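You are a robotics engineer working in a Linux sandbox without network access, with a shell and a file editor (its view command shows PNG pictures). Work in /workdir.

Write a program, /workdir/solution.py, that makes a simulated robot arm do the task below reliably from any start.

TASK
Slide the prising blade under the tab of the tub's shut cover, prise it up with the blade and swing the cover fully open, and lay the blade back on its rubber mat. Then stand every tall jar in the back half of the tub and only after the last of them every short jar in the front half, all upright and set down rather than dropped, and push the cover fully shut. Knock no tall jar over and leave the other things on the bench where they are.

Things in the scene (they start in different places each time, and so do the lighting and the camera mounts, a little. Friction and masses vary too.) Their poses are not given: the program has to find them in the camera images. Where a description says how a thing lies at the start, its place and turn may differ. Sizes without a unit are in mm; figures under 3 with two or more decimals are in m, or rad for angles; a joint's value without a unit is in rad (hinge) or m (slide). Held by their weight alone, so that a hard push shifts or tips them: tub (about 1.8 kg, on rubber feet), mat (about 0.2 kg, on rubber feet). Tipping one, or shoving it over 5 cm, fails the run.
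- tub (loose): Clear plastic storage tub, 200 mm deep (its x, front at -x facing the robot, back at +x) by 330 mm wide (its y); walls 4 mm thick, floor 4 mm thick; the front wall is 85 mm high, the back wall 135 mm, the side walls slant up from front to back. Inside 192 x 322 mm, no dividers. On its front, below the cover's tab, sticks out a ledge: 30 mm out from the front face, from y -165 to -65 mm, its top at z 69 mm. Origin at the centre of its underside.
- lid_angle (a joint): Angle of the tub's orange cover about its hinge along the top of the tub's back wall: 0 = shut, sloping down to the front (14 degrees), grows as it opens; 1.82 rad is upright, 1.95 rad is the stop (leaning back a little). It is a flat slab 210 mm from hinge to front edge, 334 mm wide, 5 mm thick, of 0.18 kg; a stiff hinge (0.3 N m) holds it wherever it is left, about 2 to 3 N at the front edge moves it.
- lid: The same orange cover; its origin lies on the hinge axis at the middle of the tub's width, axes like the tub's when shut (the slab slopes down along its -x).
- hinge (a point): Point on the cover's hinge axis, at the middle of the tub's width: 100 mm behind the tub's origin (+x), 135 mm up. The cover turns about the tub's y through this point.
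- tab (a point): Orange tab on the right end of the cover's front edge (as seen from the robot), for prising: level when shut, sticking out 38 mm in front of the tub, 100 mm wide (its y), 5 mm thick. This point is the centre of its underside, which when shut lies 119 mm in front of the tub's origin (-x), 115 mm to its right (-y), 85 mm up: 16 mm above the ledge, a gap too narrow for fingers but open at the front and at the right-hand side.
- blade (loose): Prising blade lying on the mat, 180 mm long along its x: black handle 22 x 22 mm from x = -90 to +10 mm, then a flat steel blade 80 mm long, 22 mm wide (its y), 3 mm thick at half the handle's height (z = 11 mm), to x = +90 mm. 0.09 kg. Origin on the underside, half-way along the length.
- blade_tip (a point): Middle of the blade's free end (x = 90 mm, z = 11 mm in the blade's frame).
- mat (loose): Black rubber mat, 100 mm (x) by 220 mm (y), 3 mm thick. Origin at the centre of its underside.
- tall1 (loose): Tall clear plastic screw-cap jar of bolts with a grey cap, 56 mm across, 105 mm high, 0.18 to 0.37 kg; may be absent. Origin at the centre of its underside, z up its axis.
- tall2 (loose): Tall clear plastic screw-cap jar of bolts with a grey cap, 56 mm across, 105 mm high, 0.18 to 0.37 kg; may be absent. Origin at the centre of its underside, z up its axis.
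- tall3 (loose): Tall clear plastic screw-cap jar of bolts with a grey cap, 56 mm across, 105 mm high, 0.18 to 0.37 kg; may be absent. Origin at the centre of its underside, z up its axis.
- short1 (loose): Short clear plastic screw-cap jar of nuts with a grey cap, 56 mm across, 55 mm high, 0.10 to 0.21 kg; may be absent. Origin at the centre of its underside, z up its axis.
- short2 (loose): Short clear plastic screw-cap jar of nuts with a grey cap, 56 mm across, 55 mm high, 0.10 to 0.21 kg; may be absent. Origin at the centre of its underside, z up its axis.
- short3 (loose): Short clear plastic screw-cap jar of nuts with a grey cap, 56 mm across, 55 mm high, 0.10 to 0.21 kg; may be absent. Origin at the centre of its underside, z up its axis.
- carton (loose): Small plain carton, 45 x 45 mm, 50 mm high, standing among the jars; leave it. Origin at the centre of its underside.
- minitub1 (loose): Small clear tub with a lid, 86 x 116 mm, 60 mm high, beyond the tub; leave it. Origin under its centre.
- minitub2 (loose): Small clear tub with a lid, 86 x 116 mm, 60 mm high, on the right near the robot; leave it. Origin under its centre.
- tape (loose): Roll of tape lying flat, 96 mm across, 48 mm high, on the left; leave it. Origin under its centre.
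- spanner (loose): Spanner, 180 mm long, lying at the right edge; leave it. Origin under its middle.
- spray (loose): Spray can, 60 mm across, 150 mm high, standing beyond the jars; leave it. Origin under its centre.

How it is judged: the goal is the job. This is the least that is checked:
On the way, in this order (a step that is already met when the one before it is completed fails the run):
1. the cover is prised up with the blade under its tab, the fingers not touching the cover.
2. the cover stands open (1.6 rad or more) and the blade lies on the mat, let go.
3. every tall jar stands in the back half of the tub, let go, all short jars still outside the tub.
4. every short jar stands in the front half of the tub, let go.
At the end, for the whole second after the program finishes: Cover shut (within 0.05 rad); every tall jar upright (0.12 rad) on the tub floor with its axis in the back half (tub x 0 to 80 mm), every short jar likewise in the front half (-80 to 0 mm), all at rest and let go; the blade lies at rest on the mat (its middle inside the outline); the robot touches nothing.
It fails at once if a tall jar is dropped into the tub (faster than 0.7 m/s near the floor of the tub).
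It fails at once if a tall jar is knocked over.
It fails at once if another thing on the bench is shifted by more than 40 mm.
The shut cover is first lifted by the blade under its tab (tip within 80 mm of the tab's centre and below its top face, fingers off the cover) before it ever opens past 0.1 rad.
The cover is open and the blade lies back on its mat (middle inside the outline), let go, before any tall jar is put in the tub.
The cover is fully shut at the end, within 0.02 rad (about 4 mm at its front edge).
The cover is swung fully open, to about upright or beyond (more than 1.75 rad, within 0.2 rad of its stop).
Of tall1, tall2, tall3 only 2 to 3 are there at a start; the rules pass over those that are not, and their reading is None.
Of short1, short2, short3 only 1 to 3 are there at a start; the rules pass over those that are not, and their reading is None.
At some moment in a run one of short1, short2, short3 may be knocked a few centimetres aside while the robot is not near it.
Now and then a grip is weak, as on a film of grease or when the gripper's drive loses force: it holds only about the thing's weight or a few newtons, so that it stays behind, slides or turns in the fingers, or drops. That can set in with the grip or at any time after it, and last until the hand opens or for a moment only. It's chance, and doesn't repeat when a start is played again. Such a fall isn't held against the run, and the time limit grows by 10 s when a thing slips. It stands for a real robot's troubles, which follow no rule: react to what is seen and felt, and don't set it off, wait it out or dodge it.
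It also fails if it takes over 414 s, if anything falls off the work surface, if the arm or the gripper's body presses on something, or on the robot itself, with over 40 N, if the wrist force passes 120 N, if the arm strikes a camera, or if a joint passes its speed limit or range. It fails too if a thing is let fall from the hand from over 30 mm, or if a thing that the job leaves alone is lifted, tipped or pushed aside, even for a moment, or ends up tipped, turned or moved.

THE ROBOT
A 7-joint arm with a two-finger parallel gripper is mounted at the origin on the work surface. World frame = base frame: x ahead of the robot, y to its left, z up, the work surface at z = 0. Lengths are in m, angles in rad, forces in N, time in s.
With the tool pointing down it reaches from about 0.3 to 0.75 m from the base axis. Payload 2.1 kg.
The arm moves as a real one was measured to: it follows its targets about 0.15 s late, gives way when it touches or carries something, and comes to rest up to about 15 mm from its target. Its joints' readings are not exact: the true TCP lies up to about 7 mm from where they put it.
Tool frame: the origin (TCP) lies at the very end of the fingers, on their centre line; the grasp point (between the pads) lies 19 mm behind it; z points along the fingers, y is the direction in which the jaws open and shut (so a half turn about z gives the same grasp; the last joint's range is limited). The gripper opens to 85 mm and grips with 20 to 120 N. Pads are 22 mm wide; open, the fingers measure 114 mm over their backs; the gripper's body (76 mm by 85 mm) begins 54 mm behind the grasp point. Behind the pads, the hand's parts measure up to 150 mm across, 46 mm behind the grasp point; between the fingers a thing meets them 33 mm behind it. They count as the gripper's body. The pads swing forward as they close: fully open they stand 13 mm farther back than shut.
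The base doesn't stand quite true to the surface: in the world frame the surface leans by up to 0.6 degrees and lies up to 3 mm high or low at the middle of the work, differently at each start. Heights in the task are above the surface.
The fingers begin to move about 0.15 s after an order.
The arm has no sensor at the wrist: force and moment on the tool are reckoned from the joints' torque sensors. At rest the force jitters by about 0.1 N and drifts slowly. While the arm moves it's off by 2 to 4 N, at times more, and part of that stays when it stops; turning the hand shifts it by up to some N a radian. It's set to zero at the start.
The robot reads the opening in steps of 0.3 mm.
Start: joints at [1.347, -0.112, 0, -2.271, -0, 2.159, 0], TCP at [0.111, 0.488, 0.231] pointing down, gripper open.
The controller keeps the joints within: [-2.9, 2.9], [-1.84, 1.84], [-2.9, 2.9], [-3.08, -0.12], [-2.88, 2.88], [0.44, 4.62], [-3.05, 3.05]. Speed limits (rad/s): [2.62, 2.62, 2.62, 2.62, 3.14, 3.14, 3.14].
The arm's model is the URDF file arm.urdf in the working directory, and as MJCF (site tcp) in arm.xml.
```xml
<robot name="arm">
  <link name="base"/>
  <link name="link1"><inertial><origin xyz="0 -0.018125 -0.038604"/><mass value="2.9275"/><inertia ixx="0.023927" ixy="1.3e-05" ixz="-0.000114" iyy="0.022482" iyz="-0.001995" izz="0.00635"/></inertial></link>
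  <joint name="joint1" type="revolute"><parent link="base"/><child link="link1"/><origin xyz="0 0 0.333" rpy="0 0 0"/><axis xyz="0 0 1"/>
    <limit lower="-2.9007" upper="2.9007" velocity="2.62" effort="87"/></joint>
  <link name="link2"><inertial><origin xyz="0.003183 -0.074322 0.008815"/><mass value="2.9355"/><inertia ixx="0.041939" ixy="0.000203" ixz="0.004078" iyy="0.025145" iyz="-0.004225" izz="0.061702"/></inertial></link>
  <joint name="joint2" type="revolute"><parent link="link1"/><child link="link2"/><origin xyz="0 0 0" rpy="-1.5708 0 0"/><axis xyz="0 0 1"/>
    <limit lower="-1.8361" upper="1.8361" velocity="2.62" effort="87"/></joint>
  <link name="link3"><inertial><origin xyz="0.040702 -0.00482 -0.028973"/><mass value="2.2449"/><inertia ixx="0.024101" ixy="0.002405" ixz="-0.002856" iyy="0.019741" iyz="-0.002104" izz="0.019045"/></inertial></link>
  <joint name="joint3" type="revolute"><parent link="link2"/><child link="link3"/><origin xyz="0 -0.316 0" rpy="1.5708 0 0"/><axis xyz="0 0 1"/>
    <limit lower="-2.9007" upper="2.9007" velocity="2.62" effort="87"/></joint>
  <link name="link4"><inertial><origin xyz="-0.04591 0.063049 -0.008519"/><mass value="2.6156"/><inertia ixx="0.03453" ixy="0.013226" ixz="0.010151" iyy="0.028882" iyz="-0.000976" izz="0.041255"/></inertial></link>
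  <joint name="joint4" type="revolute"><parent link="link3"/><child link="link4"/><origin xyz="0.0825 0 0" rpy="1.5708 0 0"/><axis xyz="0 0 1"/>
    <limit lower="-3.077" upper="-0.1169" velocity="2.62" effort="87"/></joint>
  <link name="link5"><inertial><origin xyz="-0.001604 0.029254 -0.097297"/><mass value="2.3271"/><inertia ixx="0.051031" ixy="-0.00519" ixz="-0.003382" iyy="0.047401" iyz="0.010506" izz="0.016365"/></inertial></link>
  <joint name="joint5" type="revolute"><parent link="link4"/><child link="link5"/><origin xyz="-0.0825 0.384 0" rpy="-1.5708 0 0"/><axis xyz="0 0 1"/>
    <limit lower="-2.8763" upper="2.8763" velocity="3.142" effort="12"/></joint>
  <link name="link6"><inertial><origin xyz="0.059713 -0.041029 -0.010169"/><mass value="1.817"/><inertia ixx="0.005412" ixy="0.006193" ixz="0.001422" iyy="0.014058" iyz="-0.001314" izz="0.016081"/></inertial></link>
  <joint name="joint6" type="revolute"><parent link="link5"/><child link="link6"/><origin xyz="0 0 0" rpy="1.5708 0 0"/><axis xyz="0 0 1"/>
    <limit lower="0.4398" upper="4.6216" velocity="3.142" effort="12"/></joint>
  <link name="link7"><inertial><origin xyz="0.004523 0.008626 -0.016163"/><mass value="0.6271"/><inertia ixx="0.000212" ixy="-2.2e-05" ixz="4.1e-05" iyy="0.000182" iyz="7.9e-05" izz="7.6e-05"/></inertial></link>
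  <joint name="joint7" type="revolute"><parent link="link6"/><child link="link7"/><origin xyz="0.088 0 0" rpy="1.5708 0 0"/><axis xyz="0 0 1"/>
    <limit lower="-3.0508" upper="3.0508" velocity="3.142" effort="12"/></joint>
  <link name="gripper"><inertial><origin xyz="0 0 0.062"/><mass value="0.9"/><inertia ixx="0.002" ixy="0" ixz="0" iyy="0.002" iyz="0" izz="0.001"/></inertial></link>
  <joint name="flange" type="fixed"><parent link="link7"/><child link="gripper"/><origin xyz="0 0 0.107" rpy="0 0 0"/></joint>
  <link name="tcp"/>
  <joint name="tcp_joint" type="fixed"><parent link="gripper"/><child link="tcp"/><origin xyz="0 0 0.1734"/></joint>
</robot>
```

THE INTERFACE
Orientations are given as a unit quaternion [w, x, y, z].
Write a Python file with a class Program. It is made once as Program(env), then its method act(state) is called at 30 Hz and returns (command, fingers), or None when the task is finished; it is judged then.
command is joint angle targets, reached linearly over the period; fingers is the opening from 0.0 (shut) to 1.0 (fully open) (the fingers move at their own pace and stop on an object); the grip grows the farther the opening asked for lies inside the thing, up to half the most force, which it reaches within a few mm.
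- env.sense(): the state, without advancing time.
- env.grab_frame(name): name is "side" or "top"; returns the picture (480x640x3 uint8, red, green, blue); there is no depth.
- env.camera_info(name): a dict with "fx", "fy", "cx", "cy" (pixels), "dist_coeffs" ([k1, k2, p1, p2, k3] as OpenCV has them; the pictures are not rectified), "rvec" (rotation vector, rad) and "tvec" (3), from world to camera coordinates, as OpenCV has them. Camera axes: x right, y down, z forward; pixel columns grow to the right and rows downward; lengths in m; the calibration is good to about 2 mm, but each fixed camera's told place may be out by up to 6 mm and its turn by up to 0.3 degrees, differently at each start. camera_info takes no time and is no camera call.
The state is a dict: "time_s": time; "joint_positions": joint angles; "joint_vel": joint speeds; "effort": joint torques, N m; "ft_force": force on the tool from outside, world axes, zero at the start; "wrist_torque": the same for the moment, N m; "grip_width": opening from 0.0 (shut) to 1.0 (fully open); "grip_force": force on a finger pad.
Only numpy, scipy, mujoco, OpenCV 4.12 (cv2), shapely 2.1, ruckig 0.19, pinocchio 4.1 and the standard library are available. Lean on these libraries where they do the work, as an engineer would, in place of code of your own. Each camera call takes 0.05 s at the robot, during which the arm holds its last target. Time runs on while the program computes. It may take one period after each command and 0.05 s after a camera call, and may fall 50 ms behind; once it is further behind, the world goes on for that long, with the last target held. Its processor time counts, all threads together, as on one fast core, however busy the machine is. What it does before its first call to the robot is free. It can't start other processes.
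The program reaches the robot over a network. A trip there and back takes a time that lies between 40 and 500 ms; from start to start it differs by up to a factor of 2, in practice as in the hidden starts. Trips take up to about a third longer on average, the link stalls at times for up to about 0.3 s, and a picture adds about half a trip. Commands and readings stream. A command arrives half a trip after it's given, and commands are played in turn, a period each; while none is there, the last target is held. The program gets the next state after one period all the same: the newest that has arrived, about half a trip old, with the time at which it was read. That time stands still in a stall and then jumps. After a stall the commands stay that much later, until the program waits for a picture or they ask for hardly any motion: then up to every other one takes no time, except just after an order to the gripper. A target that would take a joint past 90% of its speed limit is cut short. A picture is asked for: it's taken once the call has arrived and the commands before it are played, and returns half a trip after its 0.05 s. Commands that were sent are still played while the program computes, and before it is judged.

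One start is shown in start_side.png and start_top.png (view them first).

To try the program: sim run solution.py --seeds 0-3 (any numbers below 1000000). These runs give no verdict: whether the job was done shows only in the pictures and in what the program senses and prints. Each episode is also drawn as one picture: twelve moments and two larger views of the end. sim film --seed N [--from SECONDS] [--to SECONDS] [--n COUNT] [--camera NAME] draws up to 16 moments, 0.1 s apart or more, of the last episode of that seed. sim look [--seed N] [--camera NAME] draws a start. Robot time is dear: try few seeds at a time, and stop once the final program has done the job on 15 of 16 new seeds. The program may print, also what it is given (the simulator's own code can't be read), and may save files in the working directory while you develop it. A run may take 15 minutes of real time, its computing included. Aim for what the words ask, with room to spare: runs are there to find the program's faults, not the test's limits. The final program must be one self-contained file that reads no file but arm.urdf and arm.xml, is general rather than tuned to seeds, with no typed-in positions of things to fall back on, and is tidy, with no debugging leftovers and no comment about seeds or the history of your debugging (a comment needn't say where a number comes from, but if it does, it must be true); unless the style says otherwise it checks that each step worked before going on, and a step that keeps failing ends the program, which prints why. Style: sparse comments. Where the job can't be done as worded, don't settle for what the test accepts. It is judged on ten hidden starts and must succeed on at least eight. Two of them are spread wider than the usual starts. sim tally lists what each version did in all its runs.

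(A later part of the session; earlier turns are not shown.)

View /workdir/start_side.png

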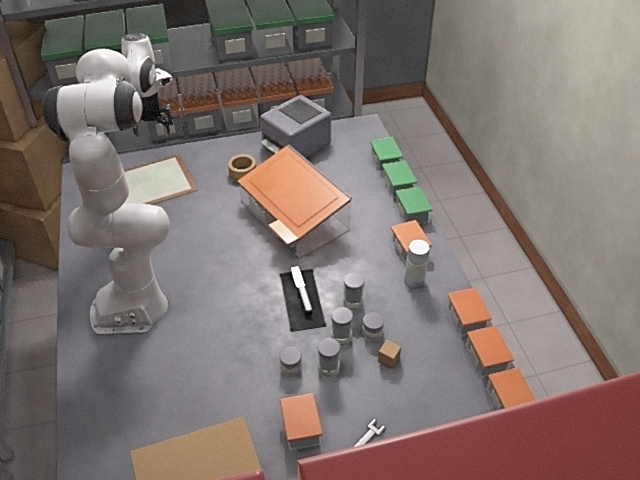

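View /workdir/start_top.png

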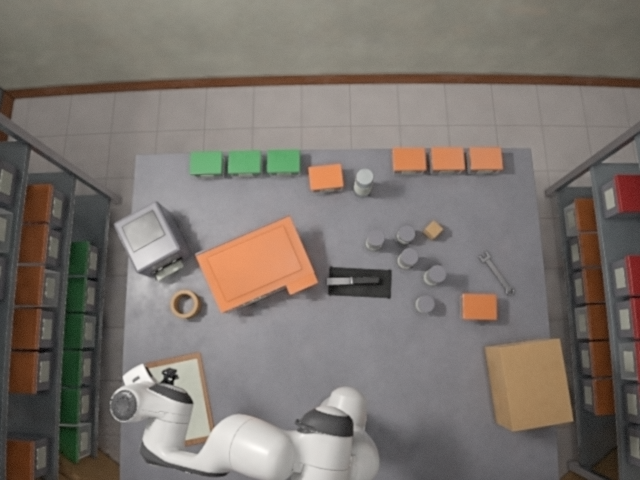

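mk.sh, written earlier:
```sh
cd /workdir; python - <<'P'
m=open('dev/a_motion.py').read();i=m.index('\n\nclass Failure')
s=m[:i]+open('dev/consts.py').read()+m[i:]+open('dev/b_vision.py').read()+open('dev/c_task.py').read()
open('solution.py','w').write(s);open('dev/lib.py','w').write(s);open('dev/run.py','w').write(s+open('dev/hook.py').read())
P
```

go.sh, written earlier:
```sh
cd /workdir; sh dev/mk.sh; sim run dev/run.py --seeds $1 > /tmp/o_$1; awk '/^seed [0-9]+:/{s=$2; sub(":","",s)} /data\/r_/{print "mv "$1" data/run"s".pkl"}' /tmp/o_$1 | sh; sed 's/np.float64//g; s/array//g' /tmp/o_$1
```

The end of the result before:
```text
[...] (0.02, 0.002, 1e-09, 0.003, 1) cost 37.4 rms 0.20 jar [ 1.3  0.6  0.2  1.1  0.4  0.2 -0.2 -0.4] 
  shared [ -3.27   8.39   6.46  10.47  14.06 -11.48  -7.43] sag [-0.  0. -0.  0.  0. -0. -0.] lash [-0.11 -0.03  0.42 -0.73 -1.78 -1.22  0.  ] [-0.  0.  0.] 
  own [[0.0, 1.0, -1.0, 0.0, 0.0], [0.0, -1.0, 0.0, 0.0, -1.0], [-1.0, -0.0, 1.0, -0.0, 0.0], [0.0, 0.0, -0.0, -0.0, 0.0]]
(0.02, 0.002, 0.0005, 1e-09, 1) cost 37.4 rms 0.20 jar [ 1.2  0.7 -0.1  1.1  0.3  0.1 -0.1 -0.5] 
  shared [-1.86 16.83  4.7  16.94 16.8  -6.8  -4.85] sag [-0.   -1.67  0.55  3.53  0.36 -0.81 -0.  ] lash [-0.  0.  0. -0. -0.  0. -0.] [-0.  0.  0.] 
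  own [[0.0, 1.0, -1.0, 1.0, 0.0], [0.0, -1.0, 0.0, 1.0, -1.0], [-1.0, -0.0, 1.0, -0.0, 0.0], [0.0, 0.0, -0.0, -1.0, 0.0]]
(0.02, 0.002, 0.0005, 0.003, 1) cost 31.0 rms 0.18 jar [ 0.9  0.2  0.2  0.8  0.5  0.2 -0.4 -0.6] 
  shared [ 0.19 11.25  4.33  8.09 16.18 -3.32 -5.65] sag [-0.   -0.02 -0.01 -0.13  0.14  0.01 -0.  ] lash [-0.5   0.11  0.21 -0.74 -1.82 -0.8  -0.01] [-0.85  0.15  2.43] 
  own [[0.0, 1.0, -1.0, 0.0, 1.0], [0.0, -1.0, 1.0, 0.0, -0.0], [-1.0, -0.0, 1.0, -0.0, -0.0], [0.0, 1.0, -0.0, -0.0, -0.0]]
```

```bash
cd /workdir; python - <<'E'
s=open('dev/a_motion.py').read()
s=s.replace("MAX_OPENING = 0.085","# Errors of this arm's joint readings, from pictures of its hand; refined at every start.\nJOINT_OFFSETS = np.array([-4.2, 6.0, 6.7, 9.3, 14.7, -11.4, -5.4]) / 1000\nMAX_OPENING = 0.085")
s=s.replace("self.offset = np.zeros(7)","self.offset = JOINT_OFFSETS")
s=s.replace("        self.trimming = True\n        self.trail","        self.trimming = True\n        self.touched = p\n        self.trail")
s=s.replace('''    def force(self, samples=3):''','''    def grips(self, width):
        """Whether something of about this width is between the fingers."""
        return abs(self.width - width) < 0.004

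    @property
    def firm(self):
        return self.state["grip_force"] > 30

    def force(self, samples=3):''')
s+='''
    def grasp(self, width):
        """Close on a thing of this width, afresh if the grip comes out weak; True once it is held firmly."""
        for _ in range(3):
            yield from self.jaws(width - 0.013)
            if self.firm or not self.grips(width):
                break
            yield from self.jaws(width + 0.012)
        return self.grips(width) and self.firm
'''
open('dev/a_motion.py','w').write(s)

s=open('dev/b_vision.py').read()
s=s.replace("[0.004] * 4, [0.009] * 3]","[0.0025] * 7]").replace("kin.offset = x[-7:]","kin.offset = JOINT_OFFSETS + x[-7:]")
s=s.replace('''def find_jars(top, side, floor):
    """Upright jars, the surest first, with their lead over the other height; and the spray can's foot or None."""''','''def find_jars(top, side, floor, hints=()):
    """Upright jars, the surest first, with their lead over the other height; and the spray can's foot or None.

    hints are jars whose score is added to that of any like them at the same place.
    """''')
s=s.replace('''    guesses.sort(''','''    for jar in guesses:
        jar.score += sum(hint.score for hint in hints if hint.matches(jar))
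    guesses.sort(''').replace("jar.score > -2 and","jar.score > -4 and").replace('''    lead: float
''','''    lead: float = 0.0

    def matches(self, other):
        return self.height == other.height and np.linalg.norm((self.base - other.base)[:2]) < 0.012
''').replace("height, score, 0)","height, score)")
s=s.replace('''def find_clutter(top, floor):
    """Outlines of the coloured things: the carton, the tape and the small tubs."""
    cell = 0.004
    mask = cv2.morphologyEx(np.uint8(top.plan(top.colour, floor + 0.05, cell) > 0.27), cv2.MORPH_OPEN, np.ones((4, 4)))
''','''def find_clutter(top, tub):
    """Outlines of the coloured things beside the shut tub: the carton, the tape and the small tubs."""
    cell, z = 0.004, tub[2] + 0.05
    cover = shapely.union_all([solid(top.camera.slide(part, z))[0] for part in cover_parts(tub, 0)])
    mask = (top.plan(top.colour, z, cell) > 0.27) & ~plan_mask(cover.buffer(0.008), cell)
    mask = cv2.morphologyEx(np.uint8(mask), cv2.MORPH_OPEN, np.ones((3, 3)))
''')
s=s.replace('''def footprint(frame, x, y):
    return shapely.multipoints(placed(box(x, y, [0]), frame)[:, :2]).convex_hull
''','''def solid(points, level=np.max):
    return shapely.multipoints(points[:, :2]).convex_hull, level(points[:, 2])


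def footprint(frame, x, y):
    return solid(placed(box(x, y, [0]), frame))[0]
''')
open('dev/b_vision.py','w').write(s)

s=open('dev/c_task.py').read()
s=s.replace('''def solid(points, level=np.max):
    return shapely.multipoints(points[:, :2]).convex_hull, level(points[:, 2])


''','')
s=s.replace("        self.felt_heights = []\n","        self.hints = []\n        self.counts = {TALL: 2, SHORT: 1}\n")
s=s.replace('''        self.survey()
        yield from self.feel_bench()
        self.survey()
''','''        self.survey()
        yield from self.feel_bench()
        self.survey()
        self.note_jars()
''')
a=s.index("        self.clutter = [c for c in find_clutter");b=s.index("        self.blade = find_blade_on_mat")
s=s[:a]+"        self.clutter = find_clutter(self.top, self.tub)\n"+s[b:]
s=s.replace('''        self.jars = find_jars(self.top, self.side, self.floor)[0]
''','''        self.jars = find_jars(self.top, self.side, self.floor, self.hints)[0]
        self.note_jars()

    def note_jars(self):
        """Count the jars that are clearly seen, and remember them for pictures that show them less well."""
        for height in self.counts:
            clear = [jar for jar in self.jars if jar.height == height and jar.score > 3][:3]
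            self.counts[height] = max(self.counts[height], len(clear))
            self.hints += [Jar(jar.base, height, 3) for jar in clear if not any(jar.matches(h) for h in self.hints)]
''')
a=s.index("    def obstacles(");b=s.index("    def best(")
s=s[:a]+'''    def things(self, without=None):
        """[(outline, top)] of the jars and the other loose things."""
        found = [(outline, self.floor + 0.062) for outline in self.clutter]
        found += [(shapely.Point(jar.base[:2]).buffer(JAR_RADIUS), jar.base[2] + jar.height) for jar in self.jars
                  if jar is not without and jar.score > 0]
        if self.spray is not None:
            found.append((shapely.Point(self.spray[:2]).buffer(0.033), self.floor + SPRAY_HEIGHT))
        return found

    def obstacles(self, without=None):
        return self.things(without) + tub_solids(self.tub, self.angle)

'''+s[b:]
s=s.replace('''def nearest_yaw''','''def tub_solids(tub, angle):
    """[(outline, top)] of the walls, the ledge and the cover, the sloping ones in steps."""
    walls = [box([-0.1, -0.096], [-0.165, 0.165], [0.085]), box([0.096, 0.1], [-0.165, 0.165], [0.135]),
             box([-0.13, -0.1], [-0.165, -0.065], [0.069])]
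    walls += [box([x, x + 0.025], [y, y + 0.004], [0.116 + x / 4]) for x in np.arange(-0.1, 0.09, 0.025) for y in (-0.165, 0.161)]
    slab, tab = cover_parts(tub, angle)
    cuts = np.linspace(slab[:4], slab[4:], 5)
    return [solid(part) for part in [*(placed(wall, tub) for wall in walls), tab, *map(np.vstack, zip(cuts, cuts[1:]))]]


def nearest_yaw''')
s=s.replace('''        obstacles = self.obstacles()
        others = obstacles[:len(obstacles) - 24]
''','''        obstacles, things = self.obstacles(), self.things()
''').replace("blade_parts(frame), others) if others else 1","blade_parts(frame), things)")
s=s.replace('''        return self.robot.width < 0.016
''','''        return not self.robot.grips(HANDLE)

    def blade_slipping(self):
        return self.blade_lost() or not self.robot.firm
''')
s=s.replace('''        yield from robot.jaws(0.008)
        grip.height = robot.tcp[2] - under
        return abs(robot.width - 0.022) < 0.004
''','''        held = yield from robot.grasp(HANDLE)
        grip.height = robot.tcp[2] - under
        return held
''').replace("robot.touched[2] + 0.005), 0.03)\n        yield from robot.settle()","robot.touched[2] + 0.005), 0.03)\n        yield from robot.wait(0.5)").replace("hand_parts(hand, 0.022)","hand_parts(hand, HANDLE)")
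a=s.index("    def prise(");b=s.index("    def open_cover(")
s=s[:a]+'''    def insert_blade(self, grip, slant):
        """Slide the tip in under the tab, a little lower or higher if it is blocked; True once it is in."""
        robot = self.robot
        gap = 0.077 if self.angle < 0.1 else 0.066
        for offset in (0, -0.004, 0.004):
            start, end = (grip.hand(self.prising_frame(slant, self.angle, x, gap + offset)) for x in (-0.162, -0.114))
            if offset == 0:
                if (yield from self.hover(start, 0.06, self.blade_slipping)) or (yield from robot.lower(start[2], 0.05, 6)):
                    return False
            yield from robot.line(start, 0.05)
            yield from robot.settle(0.0015)
            blocked = robot.felt(5.5, -heading(self.tub[3]))
            stopped = yield from robot.line(end, 0.02, lambda: blocked() or self.blade_slipping())
            yield from robot.wait(0.5)
            if not self.blade_slipping() and (not (stopped or blocked()) or np.linalg.norm(robot.tcp - end[:3]) < 0.008):
                return True
            yield from robot.line(start, 0.05)
            if self.blade_slipping():
                break
        return False

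    def prise(self, grip, slant):
        """Lead the tip round the hinge, as long as the cover is felt on it and nothing jams."""
        robot = self.robot
        jammed = robot.felt(11)
        lifted = min(self.angle + 0.2, OPEN_ANGLE)
        for angles, speed in ((np.linspace(self.angle, lifted, 6), 0.035), (np.linspace(lifted, OPEN_ANGLE, 40), 0.08)):
            path = [grip.hand(self.prising_frame(slant, angle)) for angle in angles]
            if (yield from robot.follow(path, speed, lambda: jammed() or self.blade_slipping())):
                break
        yield from robot.wait(0.8)
        yield from robot.line(robot.hand - np.r_[0.06 * heading(robot.hand[3] - grip.turn), 0, 0], 0.12)

    def lay_blade(self, grip):
        robot = self.robot
        obstacles = self.obstacles() + tub_solids(self.tub, OPEN_ANGLE)
        frames = [np.r_[placed([x, y, MAT_THICKNESS], self.mat), self.mat[3] + yaw] for yaw in (np.pi / 2, -np.pi / 2)
                  for x in (0, -0.02, 0.02) for y in (0, -0.015, 0.015)]

        def merit(frame):
            hand = grip.hand(frame)
            return (min(clearance(hand_parts(hand, BLADE_OPENING) + blade_parts(frame), obstacles), 0.02)
                    - 0.05 * np.linalg.norm((frame - self.mat)[:2]) - 0.002 * abs(hand[3] - robot.hand[3]))

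        frame = self.best(frames, merit, lambda frame: [grip.hand(frame)], "the mat")
        hand, length = grip.hand(frame), 0.09 - grip.along
        if not self.blade_lost():
            yield from robot.rise(0.26)
        if self.blade_lost() or (yield from self.hover(hand, length + 0.015, self.blade_lost)):
            return
        if not (yield from robot.lower(hand[2] + 0.018, 0.045)):
            yield from robot.lower(hand[2] - 0.015, 0.016, 4.5)
        if robot.touched[2] > hand[2] + 0.01 and not self.blade_lost():
            yield from self.level_blade(hand, heading(frame[3]), length)
        yield from robot.jaws(BLADE_OPENING)

    def level_blade(self, hand, forward, length):
        """The blade has turned tip down in the fingers: stand its tip on the mat and let it pivot flat."""
        robot = self.robot
        droop = np.arcsin(min((robot.touched[2] - hand[2]) / length, 0.99))
        path = [hand + np.r_[length * ((1 - np.cos(a)) * forward + np.sin(a) * UP), 0, 0] for a in np.linspace(droop, 0.05, 15)]
        yield from robot.rise(robot.hand[2] + 0.015, 0.05)
        yield from robot.line(raised(path[0], robot.hand[2]), 0.08)
        yield from robot.line(path[0], 0.02)
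        yield from robot.jaws(HANDLE - 0.001)
        yield from robot.follow(path, 0.03, robot.felt(18))
        yield from robot.wait(0.5)
        yield from robot.lower(hand[2] - 0.01, 0.016, 6)

'''+s[b:]
s=s.replace('''                if self.angle < 1.8:
''','''                if self.angle < 1.8 and (yield from self.insert_blade(grip, slant)):
''')
a=s.index("    def jar_lost(");b=s.index("    def shut_cover(")
s=s[:a]+'''    def jar_lost(self):
        return not self.robot.grips(2 * JAR_RADIUS)

    def take_jar(self, jar):
        robot = self.robot
        obstacles = self.obstacles(jar)

        def merit(option):
            hand, opening = option
            room = min(clearance(hand_parts(hand, opening), obstacles), (opening - 2 * JAR_RADIUS) / 2 + 0.003, 0.014)
            return room - 0.001 * abs(hand[3] - azimuth(hand))

        options = [(self.jar_hand(jar.base, jar.height, azimuth(jar.base) + turn), opening)
                   for turn in np.arange(-1.65, 1.7, 0.15) for opening in (0.066, 0.072, 0.08)]
        hand, opening = self.best(options, merit, lambda option: [option[0]], "a jar")
        robot.opening = opening
        self.hints = [hint for hint in self.hints if not hint.matches(jar)]
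        yield from self.hover(hand, 0.045)
        if not (yield from robot.lower(hand[2], 0.035, 6)):
            if (yield from robot.grasp(2 * JAR_RADIUS)):
                return True
            if robot.width < 0.046:
                self.hints.append(Jar(jar.base, jar.height, -30))
        yield from robot.jaws(opening)
        yield from robot.rise(robot.hand[2] + 0.04, 0.06)
        return False

    def free_slot(self, jar):
        """The hand's pose for standing this jar in its half: in a row of three, or else wherever there is most room."""
        obstacles = self.obstacles(jar)
        row, spare = (0.048, (0.04, 0.06)) if jar.height == TALL else (-0.045, (-0.025, -0.055))
        side = 0.08 if self.counts[jar.height] == 3 else 0.074
        spots = [(row, y, 0, bonus) for y, bonus in ((side, 0.003), (-side, 0.002), (0, 0.001))]
        spots += [(x, y, turn, 0) for x in (row, *spare) for y in np.arange(-0.11, 0.111, 0.01) for turn in (0, -0.6, 0.6)]

        def hand(spot):
            return self.jar_hand(placed([*spot[:2], TUB_FLOOR], self.tub), jar.height, self.tub[3] + spot[2])

        def merit(spot):
            body = (shapely.Point(placed([*spot[:2], 0], self.tub)[:2]).buffer(JAR_RADIUS), self.floor)
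            room = clearance(hand_parts(hand(spot), RELEASE_OPENING) + [body], obstacles)
            return room if room < 0.003 else 1 + spot[3] + min(room, 0.015) / 100

        return hand(self.best(spots, merit, lambda spot: [hand(spot)], "a place in the tub"))

    def stand_jar(self, height, hand):
        robot = self.robot
        level, start = hand[2] + 0.145, robot.hand
        if (yield from robot.rise(level, 0.15, lambda: self.jar_lost() or not robot.firm)):
            if not self.jar_lost():
                yield from self.set_down(start)
            return
        x, y, _ = local(robot.hand[:3], self.tub)
        route = [raised(hand, level)]
        if x > 0 and y < -0.165:
            route.insert(0, pose(placed([0, min(y, -0.27), level - self.tub[2]], self.tub), *hand[3:]))
        for waypoint in route:
            if (yield from robot.line(waypoint, 0.22, self.jar_lost)):
                return
        yield from robot.settle(0.005)
        if self.jar_lost() or (yield from robot.line(raised(hand, hand[2] + height + 0.01), 0.1, self.jar_lost)):
            return
        yield from robot.settle()
        if not self.jar_lost():
            yield from self.set_down(hand)

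    def set_down(self, hand):
        robot = self.robot
        if not (yield from robot.lower(hand[2] + 0.018, 0.045, 6, self.jar_lost)) and not self.jar_lost():
            yield from robot.lower(hand[2] - 0.02, 0.016, 5, self.jar_lost)
        yield from robot.jaws(RELEASE_OPENING, 0.03)
        yield from robot.rise(robot.hand[2] + 0.045, 0.06)

    def stowed(self, jar):
        x = local(jar.base, self.tub)[0]
        return self.in_tub(jar.base) and (0.033 < x if jar.height == TALL else x < -0.008)

    def next_jar(self, height):
        """The next jar to fetch; last among the tall ones comes any that might be one, to be tried by feel."""
        seen = [jar for jar in self.jars if jar.height == height][:3]
        seen = [jar for rank, jar in enumerate(seen) if jar.score > 0.5 or rank < self.counts[height]]
        waiting = [jar for jar in seen if not self.stowed(jar)]
        if waiting:
            return max(waiting, key=lambda jar: (self.in_tub(jar.base), jar.score))
        if len(seen) < self.counts[height]:
            raise Failure("a jar is no longer to be seen")
        for jar in self.jars:
            if height == TALL and len(seen) < 3 and jar.height == SHORT and jar.score > 0.5 and jar.lead < 6:
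                jar.base = self.top.camera.slide(jar.base + SHORT * UP, self.floor + TALL) - TALL * UP
                jar.height = TALL
                return jar
        return None

    def load(self, height):
        for _ in range(8):
            jar = self.next_jar(height)
            if jar is None:
                return
            slot = self.free_slot(jar)
            if (yield from self.take_jar(jar)):
                yield from self.stand_jar(height, slot)
            yield from self.look()
        raise Failure("the jars could not all be stood in the tub")

'''+s[b:]
open('dev/c_task.py','w').write(s)
s=open('dev/a_motion.py').read()
s=s.replace('''    def lower(self, z, speed, limit=5.0):
        """Go down to z or until something is met, and then ease off; True on contact."""
        contact = self.felt(limit, UP)
        if not (yield from self.line(raised(self.hand, z), speed, contact)):
            for _ in range(18):
                yield
                if contact():
                    break
            else:
                return False
''','''    def lower(self, z, speed, limit=5.0, until=lambda: False):
        """Go down to z or until something is met, and then ease off; True on contact."""
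        contact = self.felt(limit, UP)
        yield from self.line(raised(self.hand, z), speed, lambda: contact() or until())
        for _ in range(18):
            if contact():
                break
            yield
        else:
            return False
''')
open('dev/a_motion.py','w').write(s)
s=open('dev/consts.py').read()
s=s.replace("BLADE_OPENING","HANDLE = 0.022\nTUB_FLOOR = 0.004\nRELEASE_OPENING = 0.064\nBLADE_OPENING")
open('dev/consts.py','w').write(s)
s=open('dev/hook.py').read()
s=s.replace("_wrap('stand_jar',lambda s,*a:(a,_mm(s.robot.touched[2]-s.floor)))","_wrap('stand_jar',lambda s,h,hand:(_mm(local(hand[:3],s.tub)),_mm(s.robot.touched[2]-hand[2])))")
s=s.replace("'right_jar',","'right_jar','insert_blade','level_blade',")
s=s.replace("        if c is None:","""        r=s.robot;w=(r.opening<r.width-.008 and r.width>.015 and len(s.log)>25 and s.log[-25][3]==r.opening and not r.firm, r.opening>.005 and r.opening<.05 and abs(r.width-r.opening)<.002 and s.tag in('stand_jar','prise','insert_blade','lay_blade') and r.opening!=.046)
        if w!=getattr(s,'w',(False,False)):s.p('** weak/lost',w,s.tag,_mm(r.tcp),round(st['grip_force'],1))
        s.w=w
        if c is None:""")
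open('dev/hook.py','w').write(s)
E
sed -i 's/find_clutter(top,0)/find_clutter(top,tub)/' dev/k1.py
sed -i 's/t+=drive(p,p.stand_jar(h,(x,y)))/sl_=p.free_slot(j);o+="@%.0f,%.0f"%tuple(local(sl_[:3],tub)[:2]*1e3);t+=drive(p,p.stand_jar(h,sl_))/; s/p.q5=0;p.q4=0/p.q5=0;p.q4=0;p.hints=[];p.counts={TALL:3,SHORT:3}/; s/T.append(drive(p,p.prise(g,sl)))/T.append(drive(p,p.insert_blade(g,sl))+drive(p,p.prise(g,sl)))/; s/.grip_width.:0}/"grip_width":0,"grip_force":60}/; s/enumerate(S)/enumerate(S[:8])/' dev/dry.py; sh dev/mk.sh; python dev/dry.py
```

```text
0 -0.025 0.0 0.00 slant 1.00 room 77 51@52,80/5 81@52,-80/5 14@-45,80/6 [ 7.  9. 18. 10. 26. 24. 26. 16.] q5 0.12 q4 -2.91
1 -0.025 0.0 0.00 slant 0.75 room 16 24@52,80/5 72@52,-80/5 22@-45,80/6 17@-45,-80/6 19@-45,0/6 [ 7.  9. 20. 10. 25. 25. 26. 24. 24. 16.] q5 0.08 q4 -2.91
2 -0.025 0.0 0.00 slant 1.00 room 89 53@52,80/5 29@52,-80/5 87@-45,80/6 [ 7.  9. 18. 10. 26. 25. 26. 16.] q5 0.13 q4 -2.92
3 -0.025 3.1 0.00 slant 1.00 room 41 34@52,80/5 24@52,-80/5 46@-45,80/6 113@-45,-80/6 35@-45,-0/6 [ 7.  9. 20. 10. 25. 25. 26. 24. 24. 16.] q5 0.13 q4 -2.92
4 -0.025 0.0 0.00 slant 0.50 room 54 22@52,80/5 58@52,-80/5 35@-45,80/6 [ 7.  9. 19. 10. 25. 25. 25. 17.] q5 0.11 q4 -2.93
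5 -0.025 0.0 0.00 slant 0.50 room 65 20@52,80/5 44@52,-80/5 17@-45,80/6 35@-45,-80/6 23@-45,-0/6 [ 7.  9. 18. 10. 26. 25. 25. 25. 25. 17.] q5 0.11 q4 -2.97
6 -0.025 0.0 0.00 slant 0.50 room 20 14@52,80/5 64@52,-80/5 16@-45,80/6 19@-45,-80/6 [ 7.  9. 18. 10. 26. 24. 23. 24. 17.] q5 0.06 q4 -2.83
7 -0.025 0.0 0.00 slant 1.00 room 23 82@52,80/5 19@52,-80/5 37@52,0/5 82@-45,80/6 19@-45,-80/6 [ 7.  9. 18. 10. 25. 25. 25. 25. 25. 16.] q5 0.13 q4 -2.94
```

```bash
cd /workdir; time sh dev/go.sh 2-9 | cut -c1-200
```

```text
seed 2: ran (136.56 s, 5.92 s of it while the program computed)
  peaks (forces smoothed over 0.04 s; joint_speed as a share of its limit): {'wrist_N': 13.02, 'joint_speed': 0.47}
  printed:
    data/r_5650952.pkl
    18 calibrate  (([ -3.9,   5.8,   6.7,   9.8,  14.6, -11.8,  -5.4]), ([0.316, 0.067, 0.298, 0.565, 0.245, 0.638, 0.182, 0.34 , 0.288]))
    29 feel_bench  ((0.4), ([ 0.506,  0.248, -0.   ,  0.272]), 'T(642,-288)16 T(672,-133)14 S(583,-405)13')
    40 take_blade True (BladeGrip(along=-0.025, turn=0, tilt=0, height=(0.004057010264093861)), (0.0), (20.6))
    51 insert_blade True 
    59 prise  1.0
    70 ** weak/lost (np.False_, np.True_) lay_blade [ 479.7 -103.2    7.4] 59.0
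    70 ** weak/lost (np.False_, np.False_) lay_blade [ 479.8 -103.2    7.6] 59.0
    71 lay_blade  7.3
    75 look  ('1.884', 'T(643,-288)19 T(672,-132)18 S(620,-430)16')
    86 take_jar True ((54.3), 64)
    102 stand_jar  (([51.6, 74. , 73. ]), (6.7))
    105 look  ('1.884', 'T(673,-133)17 S(619,-431)16 Tin(53,78)9')
    115 take_jar True ((54.3), 64)
    131 stand_jar  (([ 51.6, -74. ,  73. ]), (4.2))
    134 look  ('1.883', 'S(620,-431)17 Tin(51,-73)6 Sin(90,-16)-3')
    Stopped: a jar is no longer to be seen.
    END 134
seed 3: ran (311.82 s, 13.07 s of it while the program computed)
  peaks (forces smoothed over 0.04 s; joint_speed as a share of its limit): {'wrist_N': 23.77, 'joint_speed': 0.52}
  printed:
    data/r_5424397.pkl
    2 ** weak/lost (True, False) calibrate [159.9 492.6 225. ] 0.0
    2 ** weak/lost (False, False) calibrate [167.6 492.2 224.8] 0.0
    19 calibrate  (([ -5. ,   6. ,   5.9,   8.8,  14.9, -12.6,  -5.4]), ([0.21 , 0.215, 0.127, 0.126, 0.297, 0.254, 0.267, 0.53 , 0.034]))
    31 feel_bench  ((-4.7), ([ 0.48 ,  0.251, -0.   ,  0.397]), 'S(402,-452)17 T(520,-260)13 S(298,-324)9 S(610,-247)8 T(694,-62)7 T(439,565)-2 S(808,-52)-2')
    42 take_blade True (BladeGrip(along=-0.025, turn=3.141592653589793, tilt=0, height=(0.004651035170835597)), (-1.2), (20.6))
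    55 insert_blade True 
    56 ** weak/lost (True, np.False_) prise [385.6  -8.   94.1] 29.7
    56 ** weak/lost (False, np.False_) prise [384.8  -8.   98.7] 64.6
    58 prise  1.0
    72 level_blade  
    72 ** weak/lost (np.False_, np.True_) lay_blade [552.  -94.6   8.9] 31.6
    72 ** weak/lost (np.False_, np.False_) lay_blade [552.  -94.6   8.9] 31.6
    73 lay_blade  8.9
    76 look  ('0.051', 'S(403,-454)20 T(521,-261)16 T(695,-61)9 S(611,-248)9 S(274,-254)9')
    91 take_blade True (BladeGrip(along=-0.025, turn=0, tilt=0, height=(0.00402476212367953)), (-1.3), (20.6))
    102 insert_blade True 
    110 prise  1.0
    121 ** weak/lost (np.False_, np.True_) lay_blade [554.  -91.4   6. ] 59.3
    121 ** weak/lost (np.False_, np.False_) lay_blade [554.  -91.4   6. ] 59.2
    122 lay_blade  5.8
    126 look  ('1.901', 'S(403,-454)19 T(522,-261)16 S(275,-254)11 T(696,-62)10 S(611,-248)10')
    137 take_jar True ((54.3), 64)
    153 stand_jar  (([51.6, 74. , 73. ]), (4.5))
    156 look  ('1.900', 'S(402,-454)20 S(274,-254)11 T(694,-62)10 Tin(45,78)10 S(611,-248)9')
    166 take_jar True ((54.6), 64)
    182 stand_jar  (([ 51.6, -74. ,  73. ]), (1.9))
    185 look  ('1.900', 'S(402,-454)21 Tin(45,78)14 S(610,-247)12 S(274,-253)11 Tin(50,-71)5 Sin(-70,129)-2')
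    197 take_jar True ((54.0), 64)
    212 stand_jar  (([-45.,  80.,  28.]), (5.8))
    215 look  ('1.900', 'Tin(45,78)13 S(611,-247)11 S(274,-255)11 Tin(50,-71)9 Sin(-44,84)7')
    227 take_jar True ((54.3), 63)
    228 ** weak/lost (True, np.False_) stand_jar [ 611.6 -247.2   19.4] 16.4
    228 ** weak/lost (np.False_, np.False_) stand_jar [ 613.9 -248.2   55.2] 0.0
    228 ** weak/lost (np.False_, np.True_) stand_jar [ 613.9 -248.2   61.2] 0.0
    229 ** weak/lost (np.False_, np.False_) stand_jar [ 609.3 -246.3   52.4] 0.0
    231 stand_jar  (([-45., -80.,  28.]), (5.7))
    234 look  ('1.900', 'Tin(45,78)13 S(274,-254)12 Tin(48,-70)10 S(614,-246)9 Sin(-41,85)8')
    245 take_jar True ((54.0), 64)
    259 stand_jar  (([-45., -80.,  28.]), (5.8))
    262 look  ('1.899', 'Tin(45,78)12 S(614,-246)12 Sin(-46,-78)9 Tin(49,-71)9 Sin(-40,86)7')
    272 take_jar True ((54.3), 64)
    288 stand_jar  (([-45.,  -0.,  28.]), (2.0))
    291 look  ('1.899', 'Tin(45,78)12 Sin(-46,-78)12 Tin(49,-71)11 Sin(-39,85)6 Sin(-44,2)4')
    309 look  ('0.020', '')
    309 shut_cover  ((100.7), (0.026))
    END 309
seed 4: ran (187.15 s, 8.04 s of it while the program computed)
  peaks (forces smoothed over 0.04 s; joint_speed as a share of its limit): {'wrist_N': 22.36, 'joint_speed': 0.46}
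  printed:
    data/r_5649090.pkl
    3 ** weak/lost (True, False) calibrate [148.7 492.7 225.4] 0.0
    3 ** weak/lost (False, False) calibrate [192.4 489.7 224.1] 0.0
    19 calibrate  (([ -4.9,   6.4,   6. ,   8.2,  13.8, -12.8,  -5.4]), ([0.286, 0.056, 0.408, 0.408, 0.368, 1.042, 0.426, 0.263, 0.232]))
    30 feel_bench  ((3.3), ([ 0.555,  0.266, -0.   ,  0.266]), 'T(659,-170)18 T(600,-277)16 S(474,-308)11 T(567,591)-1 S(268,-748)-2')
    42 take_blade True (BladeGrip(along=-0.025, turn=0, tilt=0, height=(0.003771532079589749)), (4.3), (20.6))
    53 insert_blade True 
    62 prise  0.5
    73 ** weak/lost (np.False_, np.True_) lay_blade [ 531.7 -112.7   11.4] 59.9
    73 ** weak/lost (np.False_, np.False_) lay_blade [ 531.8 -112.8   11.9] 59.2
    74 lay_blade  11.3
    77 look  ('1.878', 'T(658,-169)20 T(598,-277)19 S(473,-308)15 T(138,674)-1 S(268,-747)-2')
    90 take_jar True ((54.3), 64)
    105 stand_jar  (([ 43.6, -70. ,  73. ]), (2.6))
    108 look  ('1.877', 'T(598,-277)21 S(473,-309)14 Tin(42,-69)6 S(268,-747)-2')
    119 take_jar True ((54.3), 64)
    134 stand_jar  (([43.6, 40. , 73. ]), (2.0))
    137 look  ('1.877', 'Tin(42,42)15 S(473,-308)14 Tin(44,-69)10 T(139,673)0 T(570,583)-2 S(268,-747)-2')
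    148 take_jar True ((54.3), 64)
    163 stand_jar  (([-45.,  74.,  28.]), (0.6))
    166 look  ('1.877', 'Sin(-43,75)18 Tin(45,42)16 Tin(44,-69)12 S(268,-747)-2')
    184 look  ('0.017', 'T(568,585)1 T(140,674)-0 S(267,-746)-2')
    184 shut_cover  ((97.9), (0.019))
    END 184
seed 5: ran (243.3 s, 10.97 s of it while the program computed)
  peaks (forces smoothed over 0.04 s; joint_speed as a share of its limit): {'wrist_N': 21.18, 'joint_speed': 0.55}
  printed:
    data/r_5522904.pkl
    18 calibrate  (([ -4.6,   6.3,   6.4,   7.8,  14.4, -11.3,  -5.4]), ([0.213, 0.233, 0.364, 0.411, 0.482, 0.401, 0.252, 0.131, 0.109]))
    30 feel_bench  ((0.5), ([ 0.53 ,  0.271, -0.   ,  0.317]), 'T(518,-429)18 S(582,-258)15 T(345,-335)14 S(565,-351)12 S(673,-105)11')
    41 take_blade True (BladeGrip(along=-0.025, turn=0, tilt=0, height=(0.003873614102561377)), (-1.2), (20.6))
    52 insert_blade True 
    61 prise  0.5
    71 ** weak/lost (np.False_, np.True_) lay_blade [ 490.3 -113.7    6.1] 59.2
    71 ** weak/lost (np.False_, np.False_) lay_blade [ 490.4 -113.7    6.2] 59.1
    72 lay_blade  5.9
    76 look  ('1.882', 'T(519,-428)20 S(582,-258)17 T(343,-335)16 S(673,-105)15 S(582,-390)14 S(220,630)-2 S(142,622)-4')
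    88 take_jar True ((54.0), 64)
    103 stand_jar  (([51.6, 74. , 73. ]), (10.1))
    106 look  ('1.881', 'S(583,-258)18 S(583,-390)18 S(674,-105)16 Tin(54,79)15 T(342,-335)15 S(142,622)-4')
    116 take_jar True ((54.0), 64)
    131 stand_jar  (([ 43.6, -70. ,  73. ]), (7.4))
    134 look  ('1.881', 'S(584,-257)18 Tin(54,79)17 S(583,-389)17 S(673,-105)14 Tin(44,-67)14 S(142,622)-4')
    144 take_jar True ((54.0), 63)
    160 stand_jar  (([-45.,  80.,  28.]), (7.3))
    163 look  ('1.881', 'Tin(44,-66)19 S(582,-390)18 Tin(54,79)18 S(673,-105)14 Sin(-40,82)11 S(220,629)-3 S(142,622)-4')
    175 take_jar True ((53.7), 64)
    190 stand_jar  (([-45., -80.,  28.]), (8.9))
    193 look  ('1.881', 'Tin(45,-67)19 Sin(-40,84)16 Tin(53,79)16 S(673,-105)15 Sin(-37,-78)13 S(145,620)-3 S(220,630)-4')
    205 take_jar True ((54.0), 64)
    220 stand_jar  (([-45.,   0.,  28.]), (7.4))
    222 look  ('1.881', 'Tin(45,-67)18 Sin(-38,-78)17 Tin(53,79)16 Sin(-40,83)16 Sin(-41,4)14 S(220,629)-4 S(142,622)-4')
    240 look  ('0.016', '')
    240 shut_cover  ((99.6), (0.014))
    END 240
seed 6: ran (211.6 s, 9.12 s of it while the program computed)
  peaks (forces smoothed over 0.04 s; joint_speed as a share of its limit): {'wrist_N': 19.61, 'joint_speed': 0.54}
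  printed:
    data/r_5678503.pkl
    18 calibrate  (([ -4.2,   5.5,   6.8,   8.7,  14.7, -12.5,  -5.4]), ([0.091, 0.055, 0.077, 0.173, 0.224, 0.216, 0.274, 0.307, 0.124]))
    29 feel_bench  ((3.6), ([ 0.606,  0.136, -0.   ,  0.344]), 'T(499,-400)13 T(542,-209)10 S(642,-85)10 S(360,-350)7')
    41 take_blade True (BladeGrip(along=-0.025, turn=0, tilt=0, height=(0.00404021557585774)), (4.2), (20.6))
    52 insert_blade True 
    61 prise  0.5
    72 ** weak/lost (np.False_, np.True_) lay_blade [ 455.1 -128.1   11.5] 58.9
    72 ** weak/lost (np.False_, np.False_) lay_blade [ 455.2 -128.2   11.7] 58.8
    73 lay_blade  11.4
    77 look  ('1.870', 'T(498,-400)17 T(540,-209)15 S(374,-288)6 S(642,-88)6')
    88 take_jar True ((54.3), 63)
    105 stand_jar  (([ 43.6, -70. ,  73. ]), (2.0))
    108 look  ('1.869', 'T(540,-209)14 Tin(46,-69)10 S(374,-289)10 S(641,-88)4')
    118 take_jar True ((54.3), 64)
    134 stand_jar  (([43.6, 20. , 73. ]), (2.5))
    137 look  ('1.869', 'Tin(43,-69)13 S(374,-289)10 Tin(38,24)8 S(641,-88)4')
    147 take_jar True ((54.0), 64)
    162 stand_jar  (([-45.,  74.,  28.]), (2.7))
    164 look  ('1.870', 'Tin(41,23)17 Sin(-43,76)15 Tin(44,-69)13 S(641,-87)4')
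    175 take_jar True ((54.0), 64)
    188 stand_jar  (([-45., -74.,  28.]), (3.4))
    191 look  ('1.870', 'Tin(43,23)17 Sin(-43,76)17 Tin(46,-69)13 Sin(-42,-72)12 S(290,-748)-4')
    209 look  ('0.006', '')
    209 shut_cover  ((98.1), (0.005))
    END 209
seed 7: ran (250.14 s, 10.63 s of it while the program computed)
  peaks (forces smoothed over 0.04 s; joint_speed as a share of its limit): {'wrist_N': 20.87, 'joint_speed': 0.52}
  printed:
    data/r_5613962.pkl
    3 ** weak/lost (True, False) calibrate [137.8 492.4 225.9] 0.0
    3 ** weak/lost (False, False) calibrate [153.9 492.5 225.1] 0.0
    21 calibrate  (([ -4.2,   6.9,   6.4,   8.8,  16.3, -11.3,  -5.4]), ([0.213, 0.125, 0.072, 0.175, 0.104, 0.457, 0.498, 0.162, 0.359]))
    33 feel_bench  ((1.3), ([ 0.496,  0.257, -0.   ,  0.305]), 'S(616,-254)14 T(456,-223)12 T(559,-325)12 T(661,-147)12 S(394,-401)7 T(314,-572)-4')
    46 take_blade True (BladeGrip(along=-0.025, turn=0, tilt=0, height=(0.004103305778499853)), (1.3), (20.6))
    57 insert_blade True 
    65 prise  1.0
    77 ** weak/lost (np.False_, np.True_) lay_blade [545.8 -88.9   8.6] 59.1
    77 ** weak/lost (np.False_, np.False_) lay_blade [545.8 -88.9   8.6] 58.5
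    78 lay_blade  8.4
    82 look  ('1.876', 'T(557,-323)18 T(661,-146)15 T(456,-222)14 S(394,-400)8')
    93 take_jar True ((54.3), 64)
    110 stand_jar  (([ 43.6, -70. ,  73. ]), (6.9))
    113 look  ('1.875', 'T(660,-147)16 T(455,-223)13 S(394,-403)11 S(576,-269)11 Tin(43,-67)7')
    123 take_jar True ((54.3), 64)
    141 stand_jar  (([43.6, 20. , 73. ]), (5.3))
    143 look  ('1.874', 'S(576,-268)16 T(455,-223)13 Tin(41,24)10 S(394,-400)10 Tin(42,-68)9')
    155 take_jar True ((54.3), 63)
    167 stand_jar  (([51.6, 80. , 73. ]), (35.7))
    170 look  ('1.874', 'S(576,-268)16 Tin(39,23)11 Tin(42,-67)10 S(394,-400)9 Tin(50,89)1')
    181 take_jar True ((54.0), 64)
    197 stand_jar  (([-45.,  74.,  28.]), (6.5))
    200 look  ('1.873', 'Sin(-46,78)14 S(396,-402)11 Tin(40,23)10 Tin(41,-70)9 Tin(50,89)2')
    211 take_jar True ((54.0), 63)
    226 stand_jar  (([-45., -74.,  28.]), (7.8))
    229 look  ('1.873', 'Sin(-46,77)15 Sin(-40,-71)12 Tin(42,-67)11 Tin(39,23)9 Tin(50,89)1')
    247 look  ('0.017', '')
    247 shut_cover  ((100.4), (0.023))
    END 247
seed 8: ran (251.02 s, 10.31 s of it while the program computed)
  peaks (forces smoothed over 0.04 s; joint_speed as a share of its limit): {'wrist_N': 18.75, 'joint_speed': 0.54}
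  printed:
    data/r_5593560.pkl
    19 calibrate  (([ -5.1,   6.1,   5.7,   9. ,  14.3, -12.1,  -5.4]), ([0.039, 0.099, 0.061, 0.448, 0.281, 0.436, 0.182, 0.19 , 0.243]))
    31 feel_bench  ((0.2), ([ 0.557,  0.191, -0.   ,  0.446]), 'T(494,-414)17 T(563,-322)13 T(396,-392)13 S(642,-269)11 S(606,-182)8 S(265,-699)-4')
    43 take_blade True (BladeGrip(along=-0.055, turn=0, tilt=0.25, height=(0.007359020180898977)), (3.6), (20.3))
    53 insert_blade True 
    62 prise  0.5
    73 ** weak/lost (np.False_, np.True_) lay_blade [ 414.9 -248.7   11.5] 59.1
    74 ** weak/lost (np.False_, np.False_) lay_blade [ 415.  -248.7   11.7] 59.0
    75 lay_blade  11.3
    79 look  ('1.897', 'T(494,-414)19 T(397,-392)15 T(563,-322)15 S(604,-177)11 S(648,-212)4 S(266,-699)-4')
    91 take_jar True ((54.3), 64)
    107 stand_jar  (([51.6, 80. , 73. ]), (2.1))
    110 look  ('1.896', 'T(396,-392)16 T(564,-322)15 S(603,-177)11 Tin(55,82)7 S(648,-212)6 S(266,-699)-3')
    120 take_jar True ((54.3), 63)
    138 stand_jar  (([ 51.6, -80. ,  73. ]), (1.4))
    140 look  ('1.896', 'T(566,-323)15 Tin(53,-80)14 S(603,-177)11 Tin(54,82)11 S(651,-212)7 S(266,-698)-4')
    151 take_jar True ((54.3), 63)
    169 stand_jar  (([51.6, -0. , 73. ]), (1.2))
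    171 look  ('1.896', 'Tin(53,-81)16 S(604,-177)12 Tin(51,-1)11 Tin(54,83)10 S(651,-211)5 S(265,-699)-3')
    183 take_jar True ((54.0), 64)
    198 stand_jar  (([-45.,  74.,  28.]), (2.6))
    201 look  ('1.896', 'Tin(52,-80)16 Tin(51,-2)14 Sin(-42,76)13 Tin(55,82)10 S(654,-212)9 S(266,-699)-4')
    214 take_jar True ((54.0), 64)
    227 stand_jar  (([-45., -74.,  28.]), (3.9))
    230 look  ('1.896', 'Tin(52,-80)17 Sin(-45,-72)16 Sin(-42,74)16 Tin(50,-1)14 Tin(54,83)11 S(266,-699)-4')
    233 ** weak/lost (True, False) shut_cover [267.4  -0.3 282.2] 0.0
    233 ** weak/lost (False, False) shut_cover [268.7  -0.3 297.3] 0.0
    248 look  ('0.014', 'S(266,-699)-3')
    248 shut_cover  ((99.0), (0.015))
    END 248
seed 9: ran (186.71 s, 7.97 s of it while the program computed)
  peaks (forces smoothed over 0.04 s; joint_speed as a share of its limit): {'wrist_N': 22.5, 'joint_speed': 0.46}
  printed:
    data/r_5707526.pkl
    19 calibrate  (([ -4.1,   5.8,   6.9,   8.9,  14.3, -12.1,  -5.4]), ([0.278, 0.082, 0.273, 0.297, 0.346, 0.234, 0.274, 0.084, 0.089]))
    30 feel_bench  ((0.1), ([ 0.483,  0.31 , -0.   ,  0.442]), 'T(535,-341)16 T(358,-327)13 S(476,-238)10')
    42 take_blade True (BladeGrip(along=-0.025, turn=0, tilt=0, height=(0.0036734087515855086)), (1.3), (20.6))
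    54 insert_blade True 
    62 prise  0.75
    74 ** weak/lost (np.False_, np.True_) lay_blade [475.  -95.1   8.7] 59.3
    74 ** weak/lost (np.False_, np.False_) lay_blade [475.1 -95.2   8.9] 59.2
    75 lay_blade  8.3
    79 look  ('1.889', 'T(535,-342)19 T(358,-324)15 S(444,-273)9')
    89 take_jar True ((54.3), 64)
    105 stand_jar  (([51.6, 74. , 73. ]), (-0.1))
    108 look  ('1.888', 'Tin(53,76)20 T(357,-324)14 S(445,-274)13')
    119 take_jar True ((54.3), 63)
    134 stand_jar  (([ 51.6, -74. ,  73. ]), (-1.0))
    137 look  ('1.888', 'Tin(53,76)23 Tin(55,-72)18 S(445,-273)12')
    147 take_jar True ((54.3), 64)
    163 stand_jar  (([-45.,  74.,  28.]), (0.6))
    166 look  ('1.888', 'Tin(52,76)21 Tin(55,-72)20 Sin(-42,77)12')
    184 look  ('0.016', '')
    184 shut_cover  ((98.4), (0.016))
    END 184
seed 2 drawn, picture: /workdir/pics/film_63_2.png
seed 3 drawn, picture: /workdir/pics/film_63_3.png
seed 4 drawn, picture: /workdir/pics/film_63_4.png
seed 5 drawn, picture: /workdir/pics/film_63_5.png
seed 6 drawn, picture: /workdir/pics/film_63_6.png
seed 7 drawn, picture: /workdir/pics/film_63_7.png
seed 8 drawn, picture: /workdir/pics/film_63_8.png
seed 9 drawn, picture: /workdir/pics/film_63_9.png
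8 run

real	13m45.721s
user	0m0.107s
sys	0m0.028s
```

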